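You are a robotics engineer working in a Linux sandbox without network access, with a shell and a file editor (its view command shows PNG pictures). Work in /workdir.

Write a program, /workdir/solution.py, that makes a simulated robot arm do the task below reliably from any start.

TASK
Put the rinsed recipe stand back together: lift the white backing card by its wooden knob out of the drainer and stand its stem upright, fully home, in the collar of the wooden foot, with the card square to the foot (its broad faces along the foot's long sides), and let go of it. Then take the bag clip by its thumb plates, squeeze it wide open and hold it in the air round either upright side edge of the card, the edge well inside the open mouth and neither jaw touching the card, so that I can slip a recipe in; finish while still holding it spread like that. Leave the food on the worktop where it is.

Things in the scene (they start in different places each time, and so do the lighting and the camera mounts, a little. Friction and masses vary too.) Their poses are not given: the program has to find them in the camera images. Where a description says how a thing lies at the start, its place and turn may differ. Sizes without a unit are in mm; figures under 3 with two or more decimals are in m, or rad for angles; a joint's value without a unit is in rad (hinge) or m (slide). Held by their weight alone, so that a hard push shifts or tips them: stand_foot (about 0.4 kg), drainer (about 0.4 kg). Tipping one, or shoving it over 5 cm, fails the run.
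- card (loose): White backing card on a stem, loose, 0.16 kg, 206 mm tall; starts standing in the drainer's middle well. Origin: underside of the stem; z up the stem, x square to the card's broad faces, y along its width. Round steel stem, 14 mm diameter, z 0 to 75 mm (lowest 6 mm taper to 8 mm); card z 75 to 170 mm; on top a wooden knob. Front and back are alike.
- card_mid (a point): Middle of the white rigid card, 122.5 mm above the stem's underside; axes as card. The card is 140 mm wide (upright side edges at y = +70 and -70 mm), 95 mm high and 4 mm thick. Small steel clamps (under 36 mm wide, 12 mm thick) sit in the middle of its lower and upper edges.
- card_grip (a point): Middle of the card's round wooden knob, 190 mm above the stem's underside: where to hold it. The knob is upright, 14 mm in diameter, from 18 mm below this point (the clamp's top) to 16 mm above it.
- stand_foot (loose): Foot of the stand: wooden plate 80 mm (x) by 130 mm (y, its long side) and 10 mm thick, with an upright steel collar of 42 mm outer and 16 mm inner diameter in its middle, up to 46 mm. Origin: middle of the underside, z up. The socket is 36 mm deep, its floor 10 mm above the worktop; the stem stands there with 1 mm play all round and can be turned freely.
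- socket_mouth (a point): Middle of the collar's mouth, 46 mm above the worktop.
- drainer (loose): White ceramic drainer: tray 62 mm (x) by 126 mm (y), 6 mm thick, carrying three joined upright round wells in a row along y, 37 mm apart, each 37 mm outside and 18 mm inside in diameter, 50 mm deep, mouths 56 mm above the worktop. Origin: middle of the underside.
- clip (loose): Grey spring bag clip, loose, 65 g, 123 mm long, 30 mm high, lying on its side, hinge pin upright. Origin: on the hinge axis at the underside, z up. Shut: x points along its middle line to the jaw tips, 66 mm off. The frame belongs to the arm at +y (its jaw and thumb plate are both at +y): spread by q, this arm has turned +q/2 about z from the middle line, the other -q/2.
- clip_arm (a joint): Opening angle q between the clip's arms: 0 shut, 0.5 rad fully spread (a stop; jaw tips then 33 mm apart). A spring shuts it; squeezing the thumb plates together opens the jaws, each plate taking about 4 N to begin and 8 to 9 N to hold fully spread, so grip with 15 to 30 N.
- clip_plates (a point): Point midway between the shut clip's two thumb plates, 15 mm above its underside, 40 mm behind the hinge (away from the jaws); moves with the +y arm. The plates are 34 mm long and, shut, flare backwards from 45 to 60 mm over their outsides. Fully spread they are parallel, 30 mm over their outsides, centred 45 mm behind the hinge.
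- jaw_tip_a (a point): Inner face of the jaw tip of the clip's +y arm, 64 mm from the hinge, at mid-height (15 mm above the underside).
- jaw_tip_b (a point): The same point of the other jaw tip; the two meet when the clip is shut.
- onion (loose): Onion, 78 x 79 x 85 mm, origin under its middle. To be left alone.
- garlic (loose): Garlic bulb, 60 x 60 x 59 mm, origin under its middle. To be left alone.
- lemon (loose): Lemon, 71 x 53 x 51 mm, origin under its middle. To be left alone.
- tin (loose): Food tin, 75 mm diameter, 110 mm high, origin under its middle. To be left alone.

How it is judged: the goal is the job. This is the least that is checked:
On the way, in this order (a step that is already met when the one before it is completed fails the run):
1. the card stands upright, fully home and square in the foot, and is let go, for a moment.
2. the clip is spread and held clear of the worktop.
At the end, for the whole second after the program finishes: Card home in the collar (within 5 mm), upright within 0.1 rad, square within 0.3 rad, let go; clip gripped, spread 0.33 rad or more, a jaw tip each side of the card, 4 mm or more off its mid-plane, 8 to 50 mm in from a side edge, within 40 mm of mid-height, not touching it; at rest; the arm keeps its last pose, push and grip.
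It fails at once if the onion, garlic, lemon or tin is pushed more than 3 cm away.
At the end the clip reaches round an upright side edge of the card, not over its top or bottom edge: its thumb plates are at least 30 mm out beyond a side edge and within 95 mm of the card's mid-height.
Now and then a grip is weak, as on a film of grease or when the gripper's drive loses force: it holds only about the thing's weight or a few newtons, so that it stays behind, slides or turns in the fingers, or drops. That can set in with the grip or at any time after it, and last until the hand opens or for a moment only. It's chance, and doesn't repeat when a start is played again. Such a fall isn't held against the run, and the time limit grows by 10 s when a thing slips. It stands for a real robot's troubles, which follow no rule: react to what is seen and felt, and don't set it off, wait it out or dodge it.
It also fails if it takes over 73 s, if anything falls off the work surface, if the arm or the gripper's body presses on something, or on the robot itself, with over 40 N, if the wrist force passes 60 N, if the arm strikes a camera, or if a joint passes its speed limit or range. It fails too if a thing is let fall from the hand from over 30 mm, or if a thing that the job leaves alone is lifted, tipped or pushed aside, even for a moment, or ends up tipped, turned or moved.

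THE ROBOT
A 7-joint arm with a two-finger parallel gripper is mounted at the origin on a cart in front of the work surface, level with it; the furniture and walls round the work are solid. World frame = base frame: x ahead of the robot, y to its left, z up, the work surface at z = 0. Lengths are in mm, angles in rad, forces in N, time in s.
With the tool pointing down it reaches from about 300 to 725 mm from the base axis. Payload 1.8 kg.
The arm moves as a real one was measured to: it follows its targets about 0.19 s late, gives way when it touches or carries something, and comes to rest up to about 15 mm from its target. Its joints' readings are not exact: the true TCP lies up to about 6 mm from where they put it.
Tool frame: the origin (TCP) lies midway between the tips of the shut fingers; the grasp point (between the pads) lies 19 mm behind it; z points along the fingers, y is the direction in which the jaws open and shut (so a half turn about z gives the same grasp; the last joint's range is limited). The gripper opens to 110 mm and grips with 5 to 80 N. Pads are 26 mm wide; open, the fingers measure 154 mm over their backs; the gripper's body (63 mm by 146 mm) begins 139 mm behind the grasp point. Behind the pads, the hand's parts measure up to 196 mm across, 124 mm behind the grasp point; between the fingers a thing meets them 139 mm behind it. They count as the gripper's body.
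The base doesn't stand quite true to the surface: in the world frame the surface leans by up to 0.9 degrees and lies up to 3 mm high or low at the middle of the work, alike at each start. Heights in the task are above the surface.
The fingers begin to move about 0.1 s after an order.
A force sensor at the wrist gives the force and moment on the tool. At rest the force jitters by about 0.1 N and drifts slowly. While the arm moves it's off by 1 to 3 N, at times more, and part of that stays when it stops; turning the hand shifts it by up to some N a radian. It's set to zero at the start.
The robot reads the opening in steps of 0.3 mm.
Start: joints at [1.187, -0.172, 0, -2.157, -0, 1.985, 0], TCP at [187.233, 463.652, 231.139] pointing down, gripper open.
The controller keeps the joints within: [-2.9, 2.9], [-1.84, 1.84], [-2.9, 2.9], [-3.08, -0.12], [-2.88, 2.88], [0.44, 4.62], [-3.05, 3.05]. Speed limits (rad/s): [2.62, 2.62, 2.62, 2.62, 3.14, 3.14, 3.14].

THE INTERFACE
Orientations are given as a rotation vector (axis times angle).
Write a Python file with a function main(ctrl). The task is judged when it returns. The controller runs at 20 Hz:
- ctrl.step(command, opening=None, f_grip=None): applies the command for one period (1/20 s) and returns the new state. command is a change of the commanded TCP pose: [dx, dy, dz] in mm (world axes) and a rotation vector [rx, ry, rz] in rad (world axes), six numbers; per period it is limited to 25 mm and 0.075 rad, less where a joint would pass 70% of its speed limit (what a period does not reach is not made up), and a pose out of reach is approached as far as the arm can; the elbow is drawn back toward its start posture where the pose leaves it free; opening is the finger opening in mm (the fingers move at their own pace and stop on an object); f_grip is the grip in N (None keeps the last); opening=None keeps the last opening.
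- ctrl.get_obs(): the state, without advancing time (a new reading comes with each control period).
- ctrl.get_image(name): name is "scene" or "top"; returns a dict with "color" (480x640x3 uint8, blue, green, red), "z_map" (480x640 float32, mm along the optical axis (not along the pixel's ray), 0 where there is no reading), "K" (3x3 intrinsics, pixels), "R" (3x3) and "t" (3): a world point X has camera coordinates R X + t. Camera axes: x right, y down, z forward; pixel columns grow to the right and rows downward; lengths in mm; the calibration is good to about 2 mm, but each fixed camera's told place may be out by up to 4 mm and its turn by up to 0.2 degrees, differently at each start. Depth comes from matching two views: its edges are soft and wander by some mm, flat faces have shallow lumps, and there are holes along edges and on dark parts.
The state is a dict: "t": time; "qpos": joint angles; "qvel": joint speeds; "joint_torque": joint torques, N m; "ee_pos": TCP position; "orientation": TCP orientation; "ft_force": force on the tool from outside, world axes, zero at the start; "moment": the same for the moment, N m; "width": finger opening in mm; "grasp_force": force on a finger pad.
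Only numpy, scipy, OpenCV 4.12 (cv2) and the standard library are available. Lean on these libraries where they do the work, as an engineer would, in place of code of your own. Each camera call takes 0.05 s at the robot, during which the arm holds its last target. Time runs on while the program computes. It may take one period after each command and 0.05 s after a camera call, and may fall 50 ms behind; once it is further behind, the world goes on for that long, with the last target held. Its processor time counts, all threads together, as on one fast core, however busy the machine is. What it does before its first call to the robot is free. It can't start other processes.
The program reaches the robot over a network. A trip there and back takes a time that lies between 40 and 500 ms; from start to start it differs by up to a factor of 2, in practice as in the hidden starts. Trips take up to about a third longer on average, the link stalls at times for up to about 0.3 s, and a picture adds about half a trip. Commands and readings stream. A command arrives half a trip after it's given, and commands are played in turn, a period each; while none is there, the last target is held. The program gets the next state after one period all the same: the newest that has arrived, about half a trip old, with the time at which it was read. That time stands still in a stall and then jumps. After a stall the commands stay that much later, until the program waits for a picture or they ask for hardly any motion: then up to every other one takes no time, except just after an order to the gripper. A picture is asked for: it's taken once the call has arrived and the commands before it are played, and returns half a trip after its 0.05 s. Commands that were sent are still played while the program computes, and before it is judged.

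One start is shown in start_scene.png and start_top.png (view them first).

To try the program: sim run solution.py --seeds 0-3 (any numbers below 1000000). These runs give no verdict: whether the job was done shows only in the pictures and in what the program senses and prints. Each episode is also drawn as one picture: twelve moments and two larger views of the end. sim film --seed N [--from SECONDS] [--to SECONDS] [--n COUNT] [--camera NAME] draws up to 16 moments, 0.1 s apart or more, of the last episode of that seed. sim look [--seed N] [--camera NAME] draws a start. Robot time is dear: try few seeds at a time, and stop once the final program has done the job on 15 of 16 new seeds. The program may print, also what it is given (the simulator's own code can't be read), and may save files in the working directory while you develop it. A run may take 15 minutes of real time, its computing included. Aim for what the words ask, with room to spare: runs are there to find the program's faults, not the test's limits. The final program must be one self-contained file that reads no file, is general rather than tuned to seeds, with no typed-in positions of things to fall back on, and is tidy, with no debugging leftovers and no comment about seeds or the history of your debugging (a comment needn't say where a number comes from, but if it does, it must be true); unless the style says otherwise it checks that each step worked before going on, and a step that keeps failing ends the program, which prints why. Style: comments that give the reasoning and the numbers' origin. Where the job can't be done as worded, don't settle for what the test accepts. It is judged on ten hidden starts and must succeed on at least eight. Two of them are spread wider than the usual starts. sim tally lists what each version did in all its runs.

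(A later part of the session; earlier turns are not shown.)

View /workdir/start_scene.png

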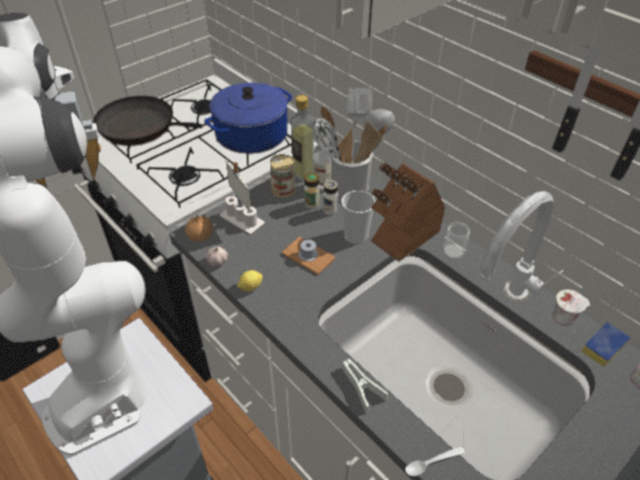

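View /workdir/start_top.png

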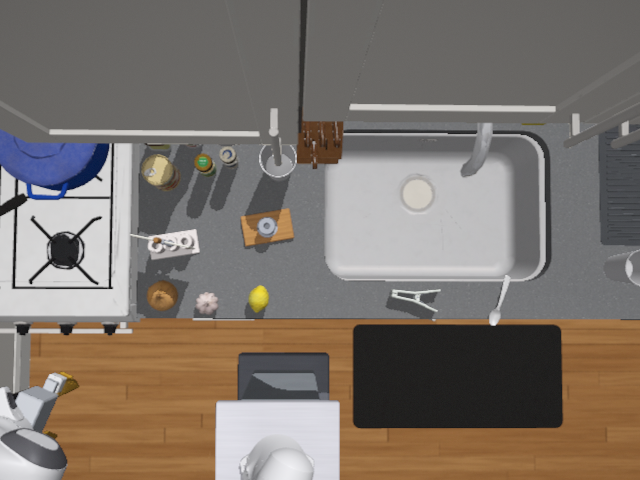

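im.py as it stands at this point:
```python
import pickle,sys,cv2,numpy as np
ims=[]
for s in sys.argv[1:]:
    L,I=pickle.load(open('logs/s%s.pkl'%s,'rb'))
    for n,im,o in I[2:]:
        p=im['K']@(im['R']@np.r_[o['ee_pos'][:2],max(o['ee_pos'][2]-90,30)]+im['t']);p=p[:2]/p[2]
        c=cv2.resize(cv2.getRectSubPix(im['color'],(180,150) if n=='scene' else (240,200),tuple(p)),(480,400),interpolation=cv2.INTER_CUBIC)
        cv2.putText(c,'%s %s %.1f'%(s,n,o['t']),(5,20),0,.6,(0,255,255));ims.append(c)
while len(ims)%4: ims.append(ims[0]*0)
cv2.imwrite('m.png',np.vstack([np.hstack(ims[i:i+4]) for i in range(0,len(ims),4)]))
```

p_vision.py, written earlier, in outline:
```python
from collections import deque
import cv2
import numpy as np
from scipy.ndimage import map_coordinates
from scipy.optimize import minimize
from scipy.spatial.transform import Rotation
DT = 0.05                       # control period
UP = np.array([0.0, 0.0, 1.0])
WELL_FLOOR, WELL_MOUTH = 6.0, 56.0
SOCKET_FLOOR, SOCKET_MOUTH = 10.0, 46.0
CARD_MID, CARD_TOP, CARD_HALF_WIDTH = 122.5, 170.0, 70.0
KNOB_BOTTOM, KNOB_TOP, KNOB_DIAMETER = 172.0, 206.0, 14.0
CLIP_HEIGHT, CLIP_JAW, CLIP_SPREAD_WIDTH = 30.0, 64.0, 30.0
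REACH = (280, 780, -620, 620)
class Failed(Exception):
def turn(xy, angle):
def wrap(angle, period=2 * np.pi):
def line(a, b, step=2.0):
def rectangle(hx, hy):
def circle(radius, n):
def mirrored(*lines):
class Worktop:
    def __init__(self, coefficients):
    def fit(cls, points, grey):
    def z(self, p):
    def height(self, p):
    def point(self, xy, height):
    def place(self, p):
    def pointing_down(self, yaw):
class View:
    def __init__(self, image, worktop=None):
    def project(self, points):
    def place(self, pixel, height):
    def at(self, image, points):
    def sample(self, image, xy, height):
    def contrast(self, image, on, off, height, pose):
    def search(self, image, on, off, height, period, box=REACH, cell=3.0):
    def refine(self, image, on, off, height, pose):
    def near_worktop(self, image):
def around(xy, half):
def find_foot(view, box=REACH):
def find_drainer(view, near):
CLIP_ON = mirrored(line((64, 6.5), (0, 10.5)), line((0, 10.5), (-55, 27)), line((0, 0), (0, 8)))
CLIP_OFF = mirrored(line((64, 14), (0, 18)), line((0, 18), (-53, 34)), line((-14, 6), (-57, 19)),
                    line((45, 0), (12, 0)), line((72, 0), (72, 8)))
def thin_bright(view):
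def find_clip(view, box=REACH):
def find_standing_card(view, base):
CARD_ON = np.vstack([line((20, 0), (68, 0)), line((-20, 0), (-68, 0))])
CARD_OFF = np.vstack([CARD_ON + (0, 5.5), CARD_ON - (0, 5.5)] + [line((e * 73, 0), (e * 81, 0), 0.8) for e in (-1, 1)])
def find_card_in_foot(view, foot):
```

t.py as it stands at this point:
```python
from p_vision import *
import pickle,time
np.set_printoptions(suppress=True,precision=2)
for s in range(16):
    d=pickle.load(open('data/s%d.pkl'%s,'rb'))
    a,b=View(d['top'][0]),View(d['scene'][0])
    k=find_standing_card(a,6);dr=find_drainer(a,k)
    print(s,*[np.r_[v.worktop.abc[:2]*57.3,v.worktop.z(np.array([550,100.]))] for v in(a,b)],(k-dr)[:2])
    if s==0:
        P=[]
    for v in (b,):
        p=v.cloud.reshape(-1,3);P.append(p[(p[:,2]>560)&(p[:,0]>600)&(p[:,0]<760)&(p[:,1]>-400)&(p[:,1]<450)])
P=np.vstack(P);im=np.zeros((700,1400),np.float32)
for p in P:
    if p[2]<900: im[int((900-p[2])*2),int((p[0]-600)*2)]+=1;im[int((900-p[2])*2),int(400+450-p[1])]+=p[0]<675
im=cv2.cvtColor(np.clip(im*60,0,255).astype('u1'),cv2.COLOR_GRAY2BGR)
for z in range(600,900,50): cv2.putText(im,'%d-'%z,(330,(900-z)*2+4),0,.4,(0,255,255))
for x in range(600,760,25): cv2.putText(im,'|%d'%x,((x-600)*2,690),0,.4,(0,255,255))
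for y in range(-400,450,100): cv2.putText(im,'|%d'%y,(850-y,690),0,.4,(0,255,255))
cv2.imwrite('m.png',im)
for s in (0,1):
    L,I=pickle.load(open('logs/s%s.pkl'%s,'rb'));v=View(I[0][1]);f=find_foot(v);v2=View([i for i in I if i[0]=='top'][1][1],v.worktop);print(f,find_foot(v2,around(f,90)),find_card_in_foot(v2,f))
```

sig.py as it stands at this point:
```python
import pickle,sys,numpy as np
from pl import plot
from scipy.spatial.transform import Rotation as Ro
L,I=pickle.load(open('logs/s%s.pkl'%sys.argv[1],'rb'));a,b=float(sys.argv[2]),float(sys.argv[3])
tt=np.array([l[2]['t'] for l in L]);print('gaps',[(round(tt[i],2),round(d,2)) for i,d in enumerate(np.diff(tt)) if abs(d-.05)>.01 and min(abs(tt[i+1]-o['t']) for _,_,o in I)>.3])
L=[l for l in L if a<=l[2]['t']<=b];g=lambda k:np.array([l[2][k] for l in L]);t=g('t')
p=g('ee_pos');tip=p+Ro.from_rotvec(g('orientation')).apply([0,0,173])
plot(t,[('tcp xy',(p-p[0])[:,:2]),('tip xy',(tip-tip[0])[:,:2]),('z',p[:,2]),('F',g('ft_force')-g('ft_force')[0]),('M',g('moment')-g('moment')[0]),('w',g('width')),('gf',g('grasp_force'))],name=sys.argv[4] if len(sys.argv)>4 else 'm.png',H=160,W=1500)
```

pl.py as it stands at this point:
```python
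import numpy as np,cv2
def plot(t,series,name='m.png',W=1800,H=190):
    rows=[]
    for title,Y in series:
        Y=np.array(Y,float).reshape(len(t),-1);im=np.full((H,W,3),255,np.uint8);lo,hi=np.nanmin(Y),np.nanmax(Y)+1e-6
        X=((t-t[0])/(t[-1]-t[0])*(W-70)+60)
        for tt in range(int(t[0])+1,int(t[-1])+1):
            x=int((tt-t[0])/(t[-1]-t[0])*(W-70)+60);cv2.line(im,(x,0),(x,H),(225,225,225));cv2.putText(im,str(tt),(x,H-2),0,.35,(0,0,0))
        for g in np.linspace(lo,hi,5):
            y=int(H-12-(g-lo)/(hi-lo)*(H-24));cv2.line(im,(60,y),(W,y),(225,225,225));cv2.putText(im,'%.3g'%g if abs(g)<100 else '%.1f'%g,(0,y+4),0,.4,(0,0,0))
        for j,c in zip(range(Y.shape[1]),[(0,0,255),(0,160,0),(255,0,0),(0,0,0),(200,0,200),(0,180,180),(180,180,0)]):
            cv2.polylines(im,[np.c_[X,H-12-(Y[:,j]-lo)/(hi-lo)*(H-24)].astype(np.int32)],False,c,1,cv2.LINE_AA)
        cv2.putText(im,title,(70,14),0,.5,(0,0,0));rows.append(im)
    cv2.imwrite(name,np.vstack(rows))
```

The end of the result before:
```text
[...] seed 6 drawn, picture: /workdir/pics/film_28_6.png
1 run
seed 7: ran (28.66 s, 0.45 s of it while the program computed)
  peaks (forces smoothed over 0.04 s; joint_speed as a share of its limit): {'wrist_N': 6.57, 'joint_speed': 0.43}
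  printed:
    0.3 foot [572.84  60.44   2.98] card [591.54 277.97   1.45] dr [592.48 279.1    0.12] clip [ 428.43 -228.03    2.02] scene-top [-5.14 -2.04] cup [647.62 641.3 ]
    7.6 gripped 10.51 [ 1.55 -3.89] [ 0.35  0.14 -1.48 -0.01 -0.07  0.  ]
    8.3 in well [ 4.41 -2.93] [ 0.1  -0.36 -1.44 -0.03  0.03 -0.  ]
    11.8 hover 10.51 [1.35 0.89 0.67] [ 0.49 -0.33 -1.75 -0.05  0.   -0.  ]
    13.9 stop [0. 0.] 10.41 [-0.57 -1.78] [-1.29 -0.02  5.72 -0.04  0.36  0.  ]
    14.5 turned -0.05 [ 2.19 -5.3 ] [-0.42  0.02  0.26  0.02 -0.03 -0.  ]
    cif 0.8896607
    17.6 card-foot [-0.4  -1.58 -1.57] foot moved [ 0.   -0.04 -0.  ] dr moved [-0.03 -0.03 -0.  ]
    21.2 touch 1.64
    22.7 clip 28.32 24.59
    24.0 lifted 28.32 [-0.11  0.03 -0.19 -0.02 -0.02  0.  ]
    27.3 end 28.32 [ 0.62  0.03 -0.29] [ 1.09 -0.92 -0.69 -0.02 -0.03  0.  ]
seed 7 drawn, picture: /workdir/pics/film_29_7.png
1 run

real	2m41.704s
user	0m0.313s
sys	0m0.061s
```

```bash
cd /workdir; sim film --seed 2 --camera foo; python3 im.py 2 4 7; sim tally | tail -12
```

View /workdir/pics/film_26_2.png

```text
version 2, cap.py: 16 runs, on seeds 0-15; peak wrist force 0 N, highest fall 0 mm, largest shift of a thing to be left alone 0 mm
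version 3, e1.py: 1 runs, on seeds 0; peak wrist force 1 N, highest fall 0 mm, largest shift of a thing to be left alone 0 mm
version 4, e2.py: 2 runs, on seeds 1-2; peak wrist force 1 N, highest fall 0 mm, largest shift of a thing to be left alone 0 mm
version 5, dev_0.py: 1 runs, on seeds 0; peak wrist force 6 N, highest fall 0 mm, largest shift of a thing to be left alone 0 mm
version 6, dev_1.py: 1 runs, on seeds 1; peak wrist force 7 N, highest fall 0 mm, largest shift of a thing to be left alone 9 mm
version 7, dev_4.py: 1 runs, on seeds 4; peak wrist force 7 N, highest fall 0 mm, largest shift of a thing to be left alone 0 mm
version 8, dev_2.py: 1 runs, on seeds 2; peak wrist force 6 N, highest fall 0 mm, largest shift of a thing to be left alone 0 mm
version 9, dev_3.py: 1 runs, on seeds 3; peak wrist force 7 N, highest fall 0 mm, largest shift of a thing to be left alone 0 mm
version 10, dev_6.py: 1 runs, on seeds 6; peak wrist force 7 N, highest fall 0 mm, largest shift of a thing to be left alone 0 mm
version 11, dev_7.py: 1 runs, on seeds 7; peak wrist force 7 N, highest fall 0 mm, largest shift of a thing to be left alone 0 mm
version 12, dev_5.py: 1 runs, on seeds 5; peak wrist force 7 N, highest fall 0 mm, largest shift of a thing to be left alone 0 mm
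The program as it stands hasn't run.
refused: cameras: scene, top
```

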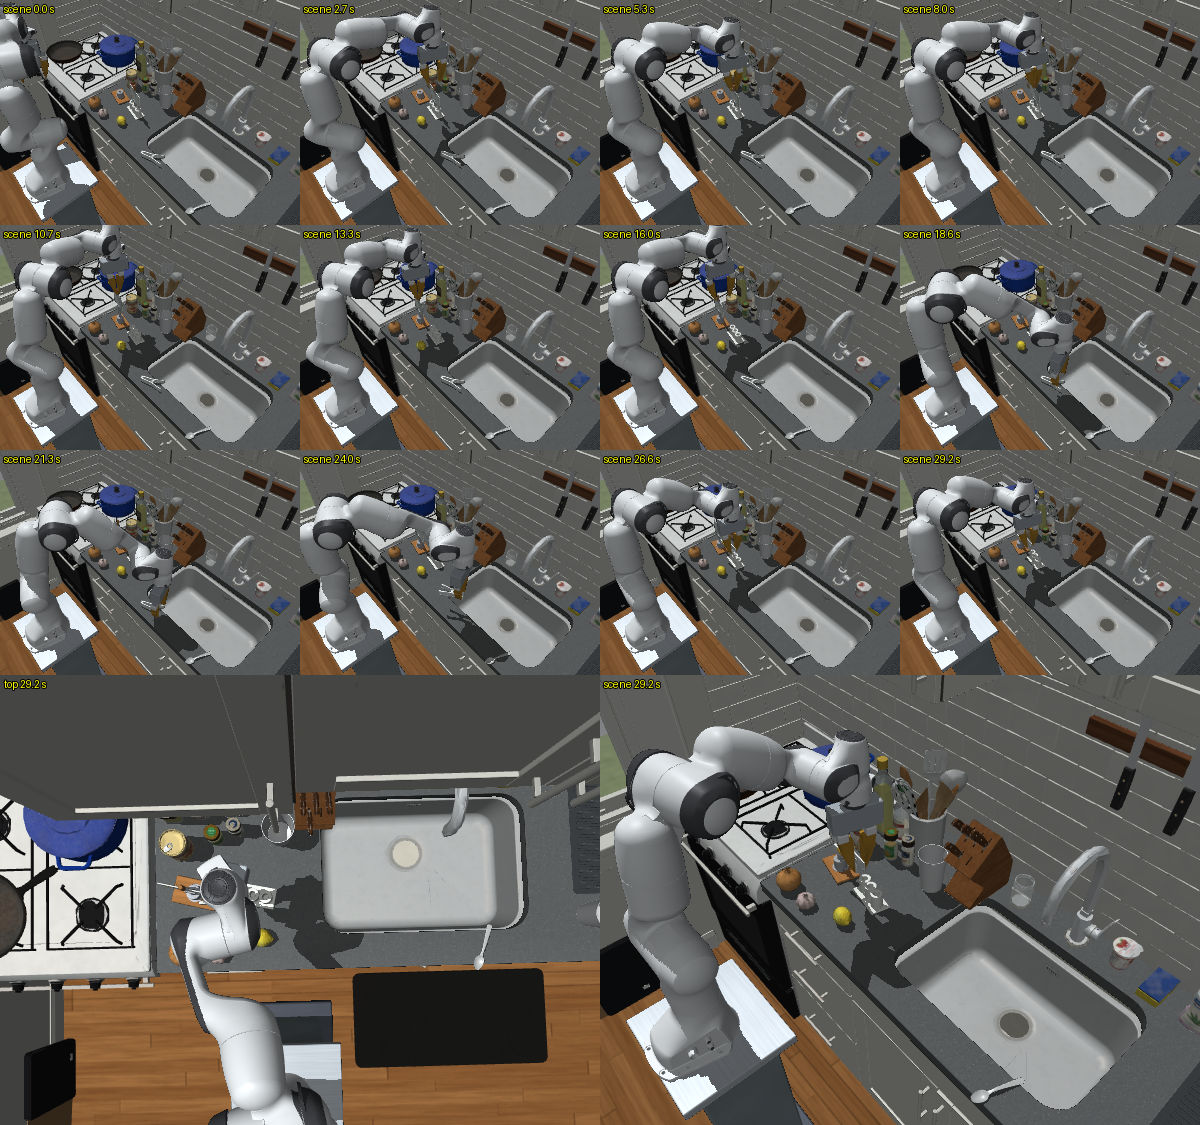

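View /workdir/m.png

```bash
cd /workdir; cat > cl.py <<'E'
import pickle,sys
from p_vision import *
rows=[]
for s in sys.argv[1:]:
    L,I=pickle.load(open('logs/s%s.pkl'%s,'rb'));W=View(I[1][1]).worktop;row=[]
    for n,im,o in [i for i in I if i[0]=='scene'][1:]:
        v=View(im,W);p=Rotation.from_rotvec(o['orientation']).inv().apply((v.cloud.reshape(-1,3)-o['ee_pos']))
        c=im['color'].reshape(-1,3);m=(abs(p[:,0])<200)&(abs(p[:,1])<110)&(p[:,2]>-240)&(p[:,2]<(190 if o['width']<20 else 90));p=p[m];c=c[m]
        a=np.full((440,620,3),255,'u1')
        for q in p:
            col=cv2.applyColorMap(np.uint8([[np.clip(q[1]*2+128,0,255)]]),cv2.COLORMAP_JET)[0,0].tolist()
            cv2.circle(a,(int(150+q[0]),int(240+q[2])),1,col,-1)
            if abs(q[0])<110: cv2.circle(a,(int(500+q[1]),int(240+q[2])),1,cv2.applyColorMap(np.uint8([[np.clip(q[0]+128,0,255)]]),cv2.COLORMAP_JET)[0,0].tolist(),-1)
        for x in (150,500): cv2.drawMarker(a,(x,240),(0,0,0),0,100)
        row.append(a)
    rows.append(np.hstack([row[0],row[1],row[-1]]))
cv2.imwrite('m2.png',np.vstack(rows))
E
python3 cl.py 2 3 4 7
```

View /workdir/m2.png

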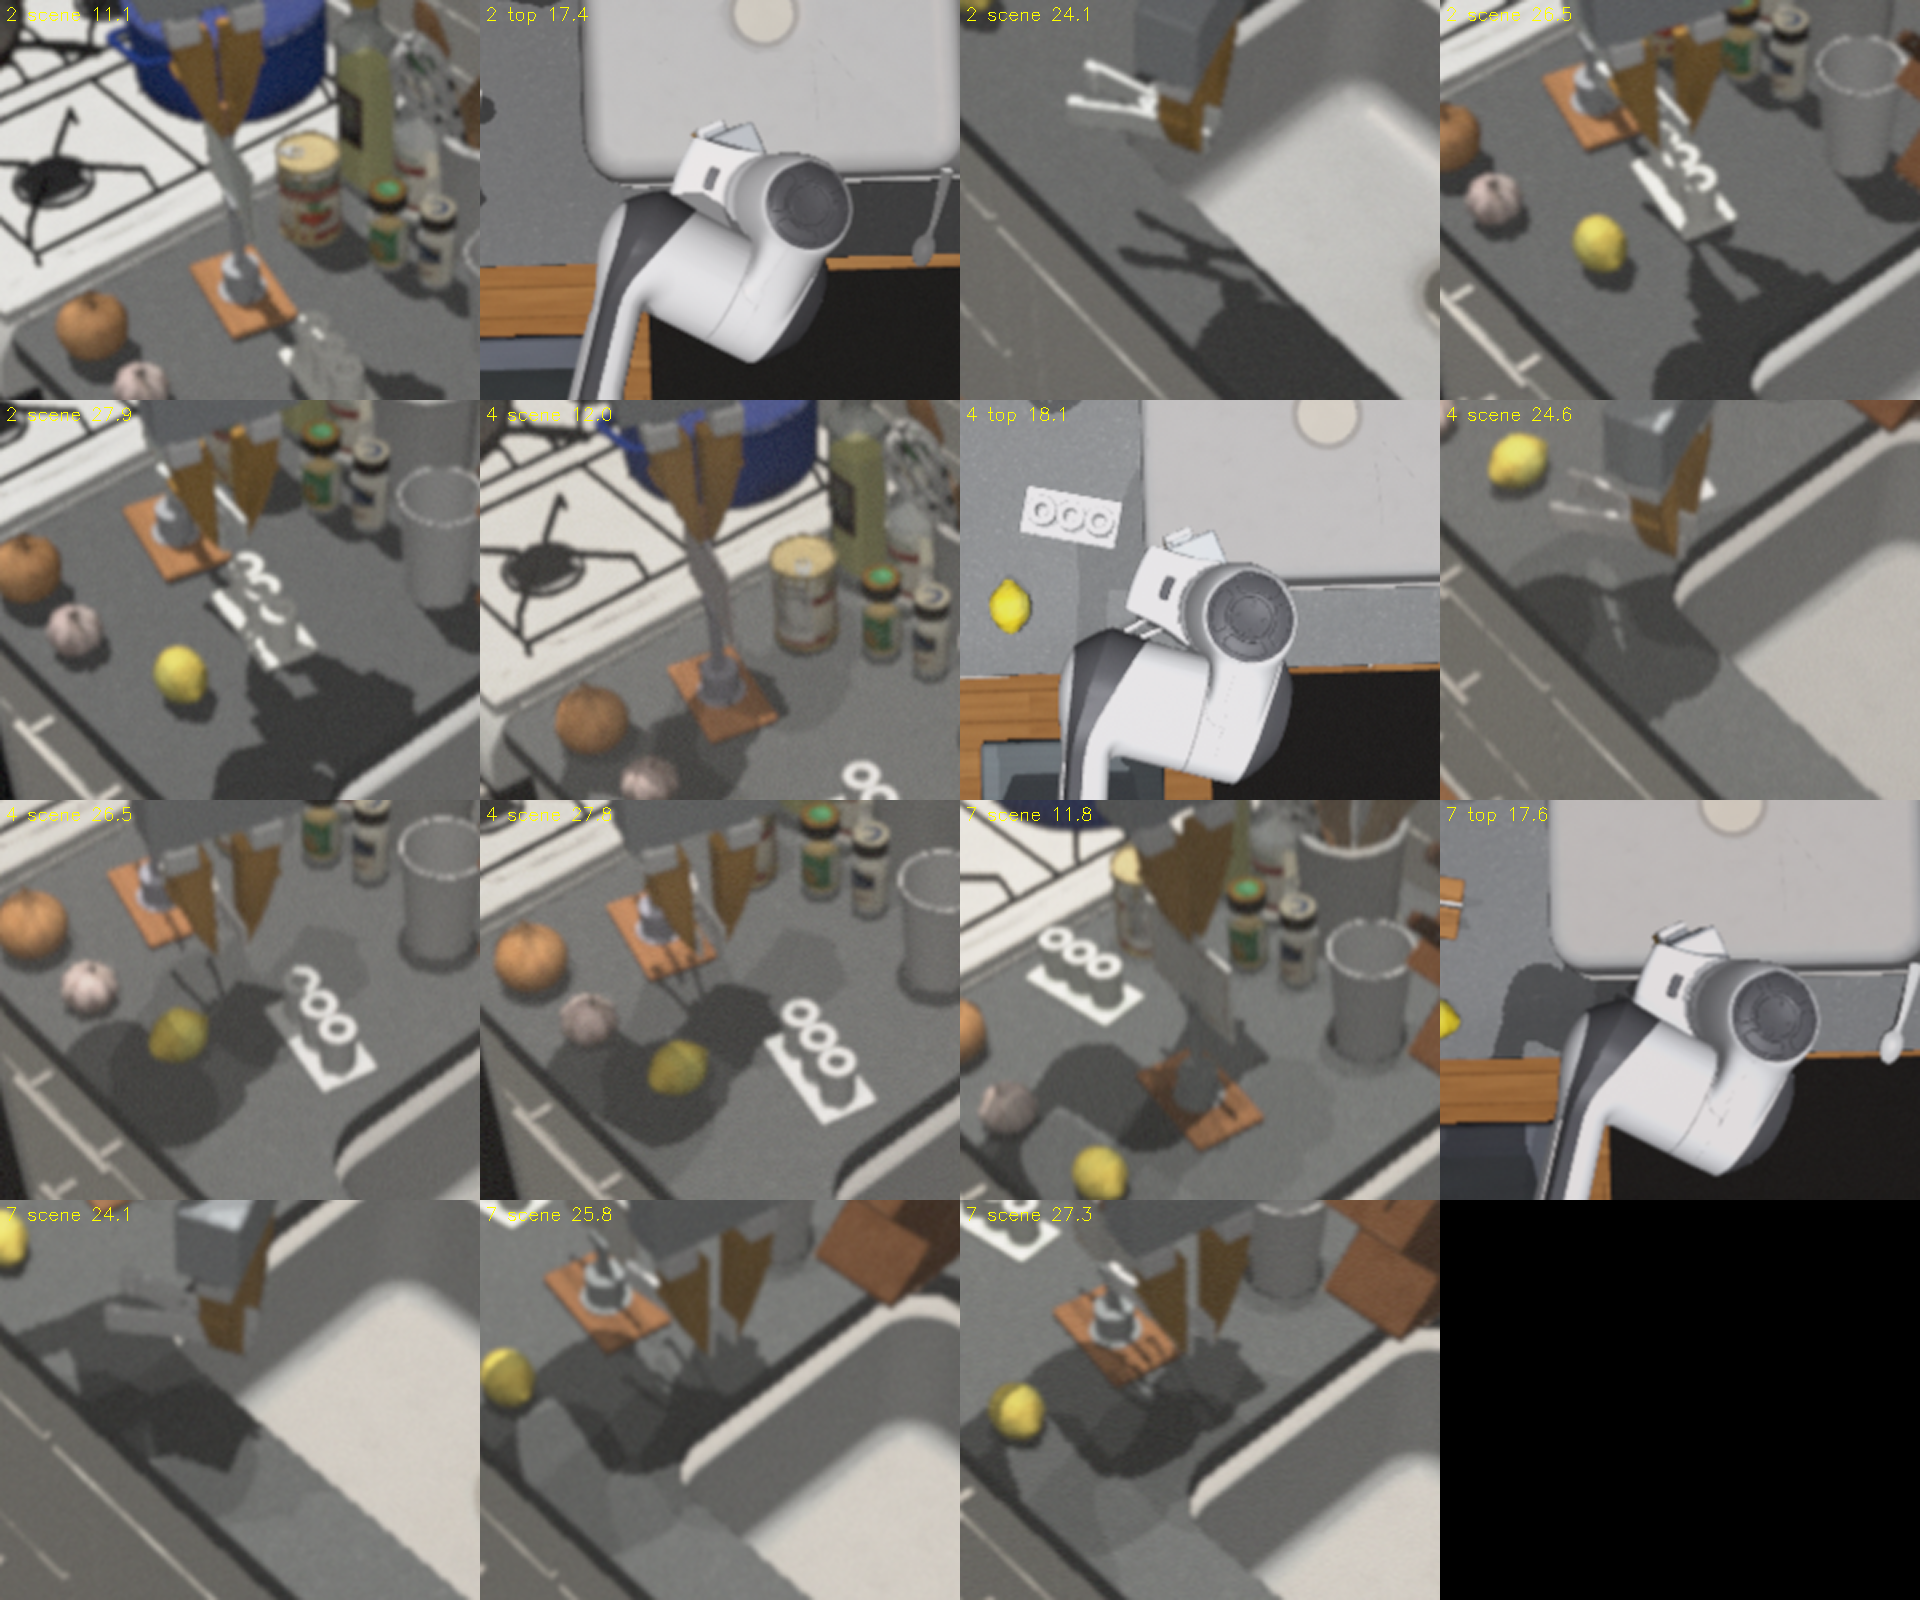

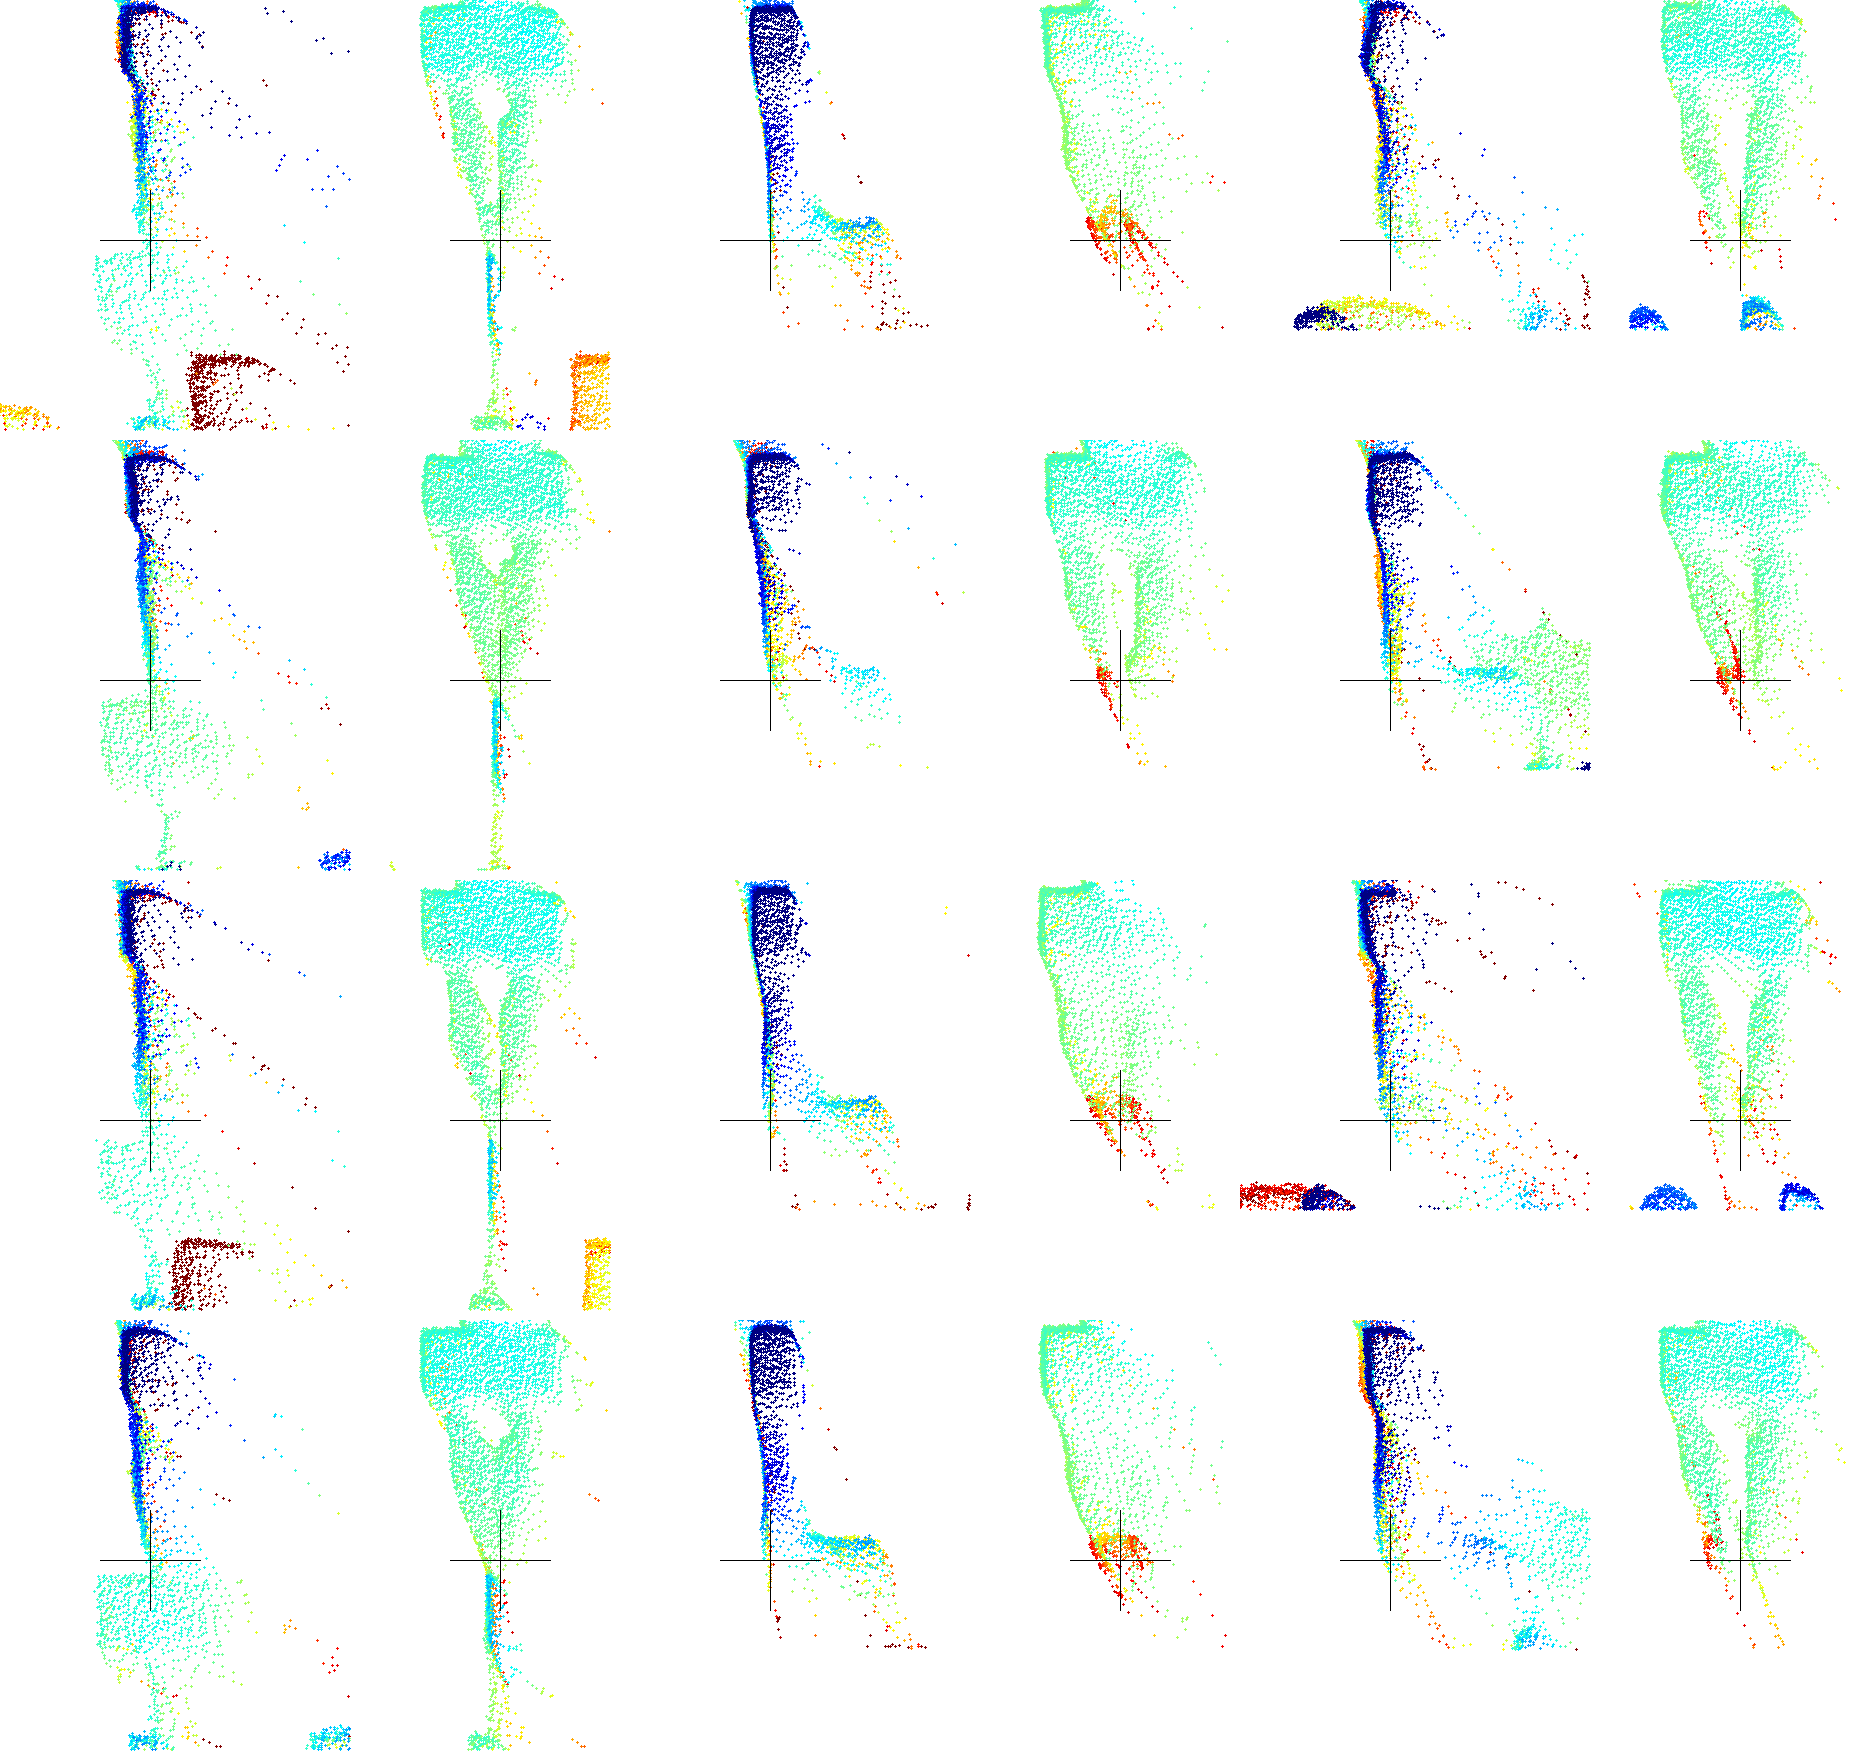

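```bash
cd /workdir; cat > t.py <<'E'
import pickle,sys
from p_vision import *
np.set_printoptions(suppress=True,precision=1,linewidth=200)
P=[]
for s in (0,1,2,3):
    d=pickle.load(open('data/s%d.pkl'%s,'rb'))
    for n in('top','scene'):
        p=View(d[n][0]).cloud.reshape(-1,3);P.append(p[(p[:,0]>690)&(p[:,0]<850)&(p[:,2]>90)&(p[:,2]<450)])
P=np.vstack(P)
print('front x of clutter; rows z, cols y');ys=range(-250,500,50);print('   ',np.array(ys))
for z in range(100,400,30):
    r=[]
    for y in ys:
        q=np.sort(P[(abs(P[:,1]-y)<25)&(P[:,2]>z)&(P[:,2]<z+30),0]);r.append(int(q[15]) if len(q)>15 else 999)
    print(z,np.array(r))
for s in range(0,8):
    L,I=pickle.load(open('logs/s%s.pkl'%s,'rb'));gf=np.array([l[2]['grasp_force'] for l in L]);w=np.array([l[2]['width'] for l in L]);z=np.array([l[2]['ee_pos'][2] for l in L])
    print(s,'gf min card',gf[(w<13)&(z>195)].min(),'clip',gf[(w<32)&(w>25)&(z>20)&(z<150)].min() if s else '', 'tgap',np.diff([l[2]['t'] for l in L]).min().round(3))
    top=View(I[0][1]);v0=View(I[1][1]);f=find_foot(top);fs=v0.refine(np.clip(v0.wood, 0, 0.4), rectangle(38, 63), rectangle(42, 67), 6, f)
    n,im,o=[i for i in I if i[0]=='scene' and i[2]['width']<13][0];v=View(im,v0.worktop)
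    R=Rotation.from_rotvec(o['orientation']);tip=o['ee_pos']+R.apply([0,0,173])
    hole=[l[2] for l in L if l[2]['width']<13 and l[2]['t']>o['t'] and l[2]['ee_pos'][2]<197][0];hole=hole['ee_pos']+Rotation.from_rotvec(hole['orientation']).apply([0,0,173])
    p=v.cloud.reshape(-1,3);h=v.height.ravel();m=(np.linalg.norm(p[:,:2]-fs[:2],axis=1)<35)&(h>72)&(h<112)
    ray=(fs[:2]-v.eye[:2]);ray/=np.linalg.norm(ray);side=np.array([-ray[1],ray[0]])
    st=np.median(p[m][:,:2],0)-fs[:2];tr=(tip-hole)[:2]
    print('    n',m.sum(),'stem side/range',np.array([st@side,st@ray]),'true',np.array([tr@side,tr@ray]))
E
python3 t.py
```

```text
front x of clutter; rows z, cols y
    [-250 -200 -150 -100  -50    0   50  100  150  200  250  300  350  400  450]
100 [999 999 768 763 721 710 734 757 737 734 693 693 733 815 713]
130 [999 999 762 758 760 787 999 808 805 813 814 790 807 797 710]
160 [999 999 767 753 766 846 999 815 804 801 817 792 807 999 717]
190 [999 999 777 735 752 999 999 800 800 787 809 795 810 999 772]
220 [999 999 797 726 741 999 842 787 827 777 824 806 827 999 999]
250 [999 999 767 765 765 999 836 780 821 775 839 809 828 999 999]
280 [999 999 762 761 765 841 833 999 999 788 999 815 999 999 999]
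310 [999 999 999 999 799 999 838 999 999 999 999 999 999 999 999]
340 [999 999 999 999 999 999 999 999 999 999 999 999 999 999 999]
370 [999 999 999 999 999 999 999 999 999 999 999 999 999 999 999]
0 gf min card 49.94091439514396 clip  tgap 0.05
    n 32 stem side/range [-0.6  6. ] true [-1.3 -3.3]
1 gf min card 49.80186237719295 clip 24.31596507480677 tgap 0.05
    n 42 stem side/range [1.8 7.6] true [ 3.6 -0.2]
2 gf min card 49.94370860220897 clip 23.715841026278213 tgap 0.033
    n 26 stem side/range [-1.3  4.3] true [ 1.  -1.4]
3 gf min card 49.98300479477621 clip 24.98039055349054 tgap 0.042
    n 31 stem side/range [4.4 9.6] true [-0.3  5.7]
4 gf min card 49.90114557367605 clip 24.57342284976221 tgap 0.05
    n 33 stem side/range [1.1 0.7] true [-0.2 -3.5]
5 gf min card 49.980322322336406 clip 24.969781538966345 tgap 0.05
    n 52 stem side/range [2.1 7. ] true [1.5 5.7]
6 gf min card 49.94418145321106 clip 24.346246976165276 tgap 0.0
    n 38 stem side/range [ 2.5 -5.1] true [ 0.8 -2.8]
7 gf min card 49.96662071745959 clip 24.58478613848456 tgap 0.0
    n 44 stem side/range [-0.9 11.5] true [-0.   4.2]
```

```bash
cd /workdir; python3 sig.py 6 9.5 15 m.png; python3 sig.py 6 19 28 m2.png; python3 sig.py 4 4 9 m3.png
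```

View /workdir/m3.png

```bash
cd /workdir; python3 - <<'E'
import pickle,numpy as np
from pl import plot
from scipy.spatial.transform import Rotation as Ro
ser=[]
for s in (2,3,4,6):
    L,I=pickle.load(open('logs/s%s.pkl'%s,'rb'));t0=I[2][2]['t'];i=np.searchsorted([l[2]['t'] for l in L],t0);L=L[i-25:i+25]
    g=lambda k:np.array([l[2][k] for l in L]);tip=g('ee_pos')+Ro.from_rotvec(g('orientation')).apply([0,0,173])
    ser+=[('tip %d'%s,np.clip(tip-tip[25],-6,6)),('qd',np.clip(g('qvel')[:,[0,2,4]],-.1,.1))]
plot(np.arange(50)*.05,ser,H=130,W=1200)
E
```

View /workdir/m.png

```text
gaps [(np.float64(17.02), np.float64(0.03)), (np.float64(17.05), np.float64(0.0)), (np.float64(17.05), np.float64(0.0)), (np.float64(17.05), np.float64(0.18))]
gaps [(np.float64(17.02), np.float64(0.03)), (np.float64(17.05), np.float64(0.0)), (np.float64(17.05), np.float64(0.0)), (np.float64(17.05), np.float64(0.18))]
gaps []
```

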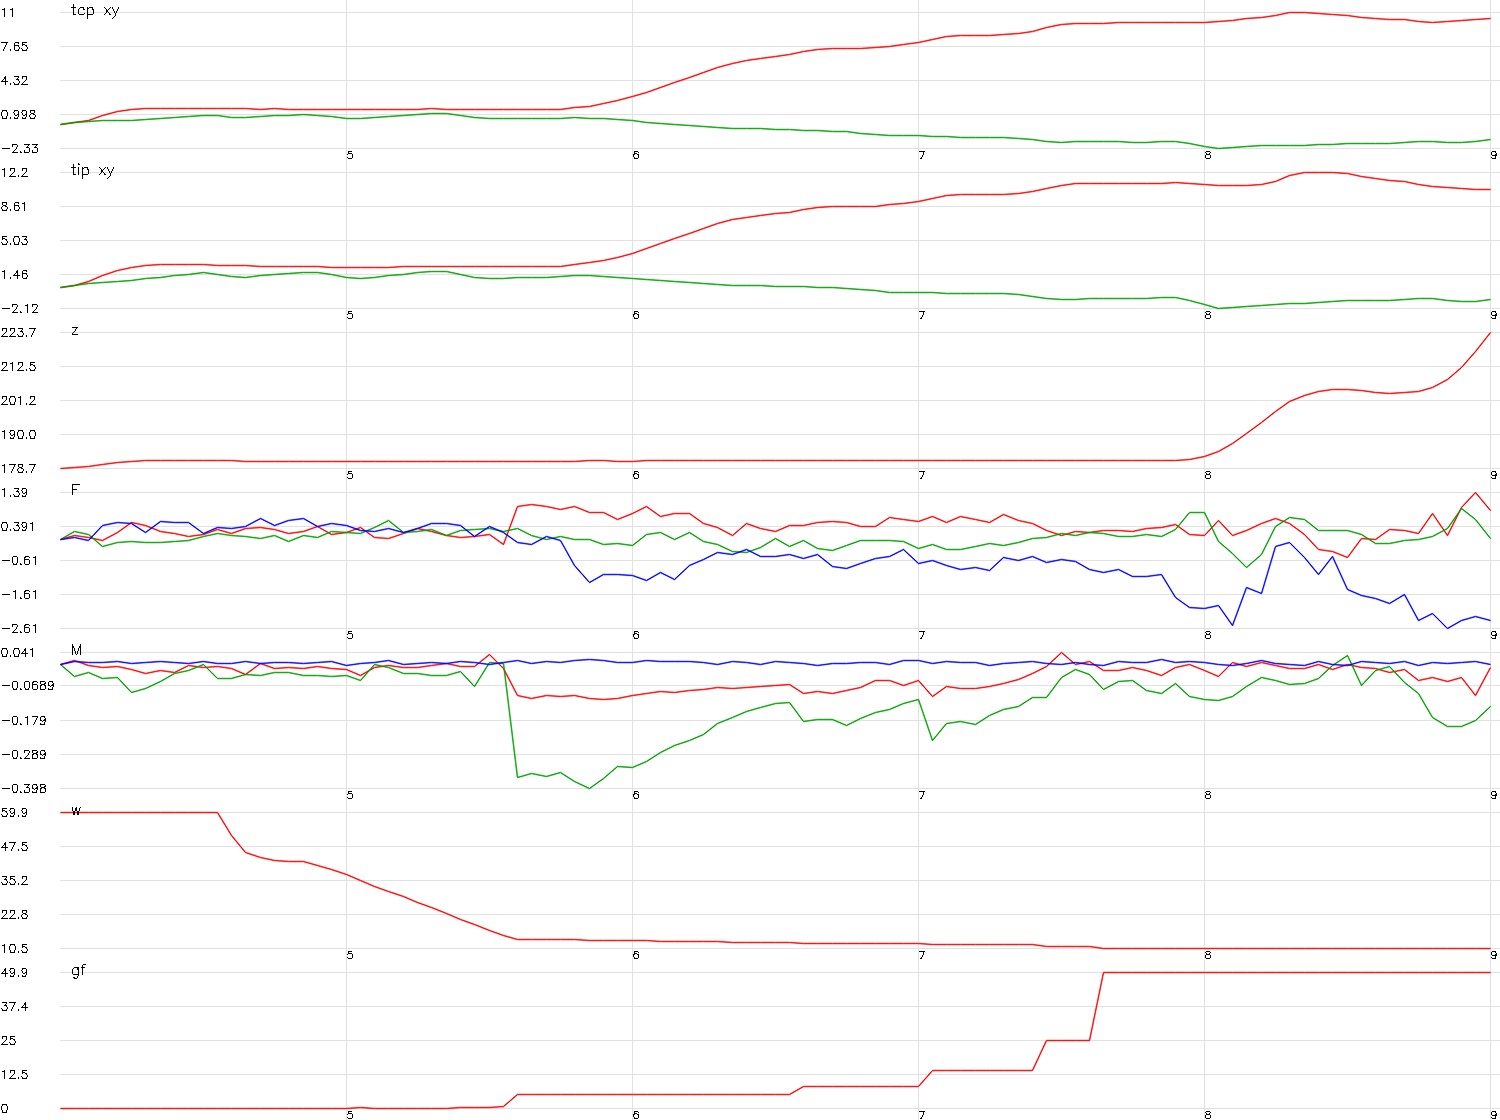

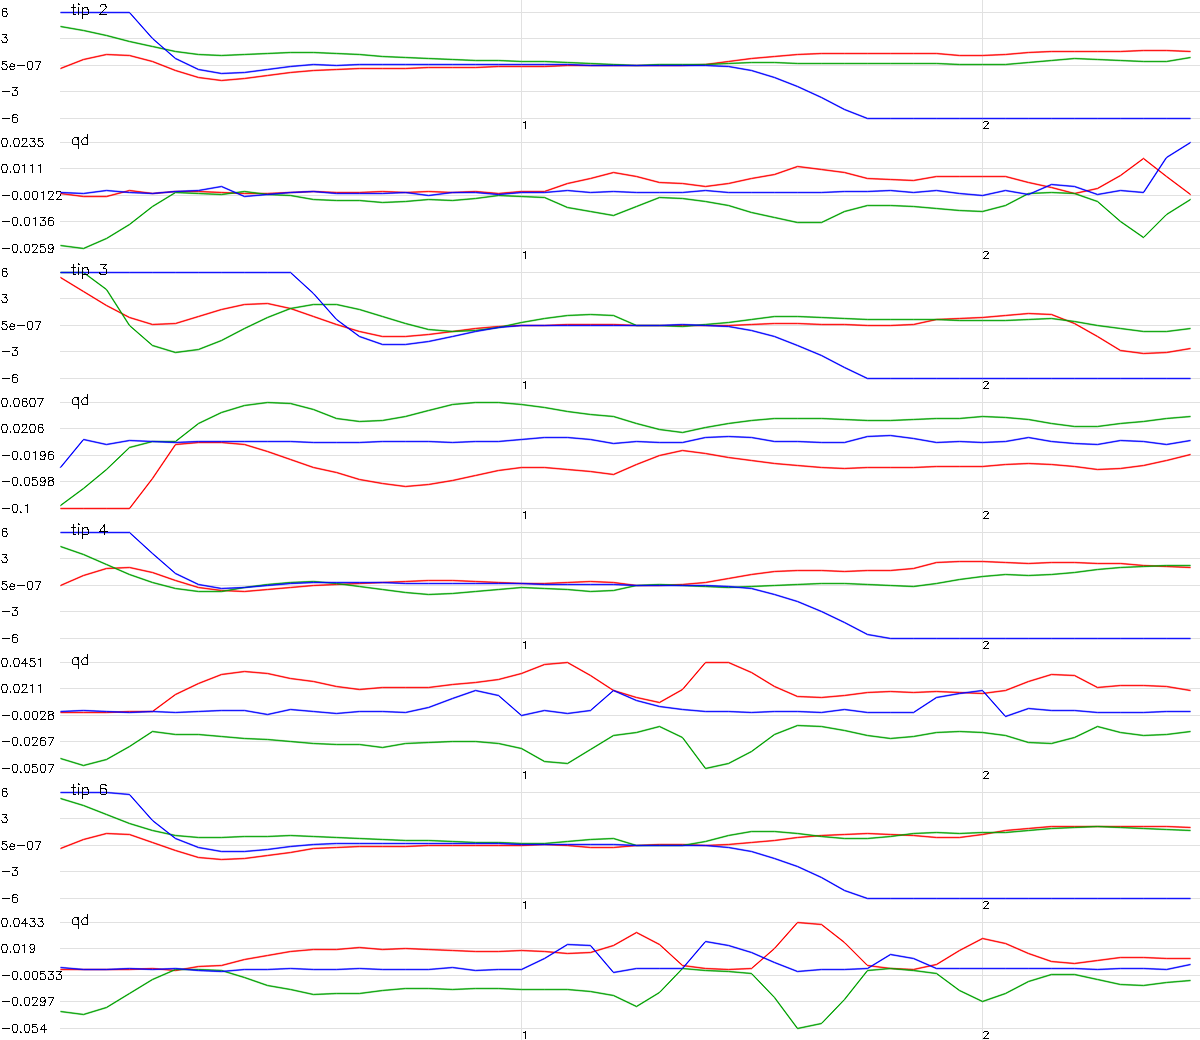

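```bash
cd /workdir; cat > t.py <<'E'
import pickle,sys
from p_vision import *
np.set_printoptions(suppress=True,precision=2,linewidth=200)
J=np.array([(45+.97*d,s*(7+.25*d),z) for d in range(26,62,5) for s in(-1,1) for z in(-6,0,6)])
for s in range(1,8):
    L,I=pickle.load(open('logs/s%s.pkl'%s,'rb'))
    for n,im,o in [i for i in I if i[0]=='scene' and 25<i[2]['width']<32]:
        R=Rotation.from_rotvec(o['orientation']);z=im['z_map'];zz=np.where(z>0,z,9999).astype('f4');near=cv2.erode(zz,np.ones((5,5),'u1'));out=[]
        for pitch in (-.4,0,.2,.4,.6,.9,1.2,1.5):
            X=o['ee_pos']+R.apply(Rotation.from_rotvec([0,-pitch,0]).apply(J)+[0,0,-12]);c=X@im['R'].T+im['t'];p=np.rint(c@im['K'].T/c[:,2:]).astype(int)
            d=near[p[:,1],p[:,0]]-c[:,2];out.append('%3d/%3d'%(100*np.mean(d>35),100*np.mean(abs(d)<35)))
        print(s,'%.1f'%o['t'],'yaw %.0f'%np.degrees(np.arctan2(*R.apply([1,0,0])[1::-1])),' '.join(out))
E
python3 t.py
```

```text
1 23.0 yaw 76   0/  0   0/  0   6/  0   6/  0   6/  2  45/  0  58/ 14  95/  4
1 25.5 yaw 105  93/  4   0/100  22/ 56  50/  0  58/  4  95/  4  97/  2 100/  0
1 27.3 yaw 105  64/ 33   0/ 93   0/ 72  39/ 10  50/  6  77/ 14  97/  2  85/ 14
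2 24.1 yaw 114  79/  8   0/100   0/ 91  37/ 29  50/  0  58/  2  87/ 10  89/ 10
2 26.5 yaw 76  12/  8   0/  0   0/  0   6/  0  25/  0  47/ 12  43/ 47  31/ 56
2 27.9 yaw 76  45/  0  18/ 18   0/  2   4/  0  22/  4  47/ 22  52/ 43  35/ 52
3 32.0 yaw 91  16/  0   0/ 41   0/ 37  22/ 16  50/  0  50/  0  56/ 16 100/  0
3 33.5 yaw 93  20/ 25   0/ 50   0/ 50  43/  6  50/  0  52/  0  79/  0 100/  0
3 35.3 yaw 93   0/ 41   0/ 50   0/ 50  35/ 16  50/  0  60/  0  50/ 31 100/  0
4 24.6 yaw 114  50/ 16   0/100   0/ 85  33/ 22  50/  0  50/  0  56/ 27  87/ 12
4 26.5 yaw 74  29/  4  31/ 14   4/ 10   0/  0   0/  0  27/  0  91/  8  91/  8
4 27.8 yaw 74  33/  4   4/ 35   0/ 12   0/  0   0/  2   2/ 25  97/  0  89/ 10
5 30.5 yaw 87   0/  0   0/ 29   2/ 31  41/  2  50/  0  50/  0  72/  2  83/ 16
5 32.1 yaw 81   8/  2   0/ 29   6/ 18  29/  6  45/  0  50/  0  62/ 12 100/  0
5 33.4 yaw 81   0/  0   0/ 25   0/ 20  18/ 18  50/  0  50/  0  64/ 20  97/  2
6 24.4 yaw 75   0/  0   0/  0   0/  0   0/  2   0/  0  45/  0  91/  8  91/  8
6 26.5 yaw 85  22/  0   0/ 16   0/ 12  16/  4  47/  0  50/  0  79/ 14  43/ 50
6 27.9 yaw 85   0/ 18   0/ 12   0/  0  20/ 10  45/  4  50/  0  97/  0  87/ 12
7 24.1 yaw 116  89/ 10   0/100   2/ 93  33/ 27  50/  0  66/  4  91/  6  87/ 12
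7 25.8 yaw 81   0/  0   4/ 25   0/ 12  12/  8  35/  6  47/  2  45/ 27  87/ 12
7 27.3 yaw 81   0/  0   0/  8   0/  0   4/  2  39/ 10  50/  0  64/ 14  75/ 25
```

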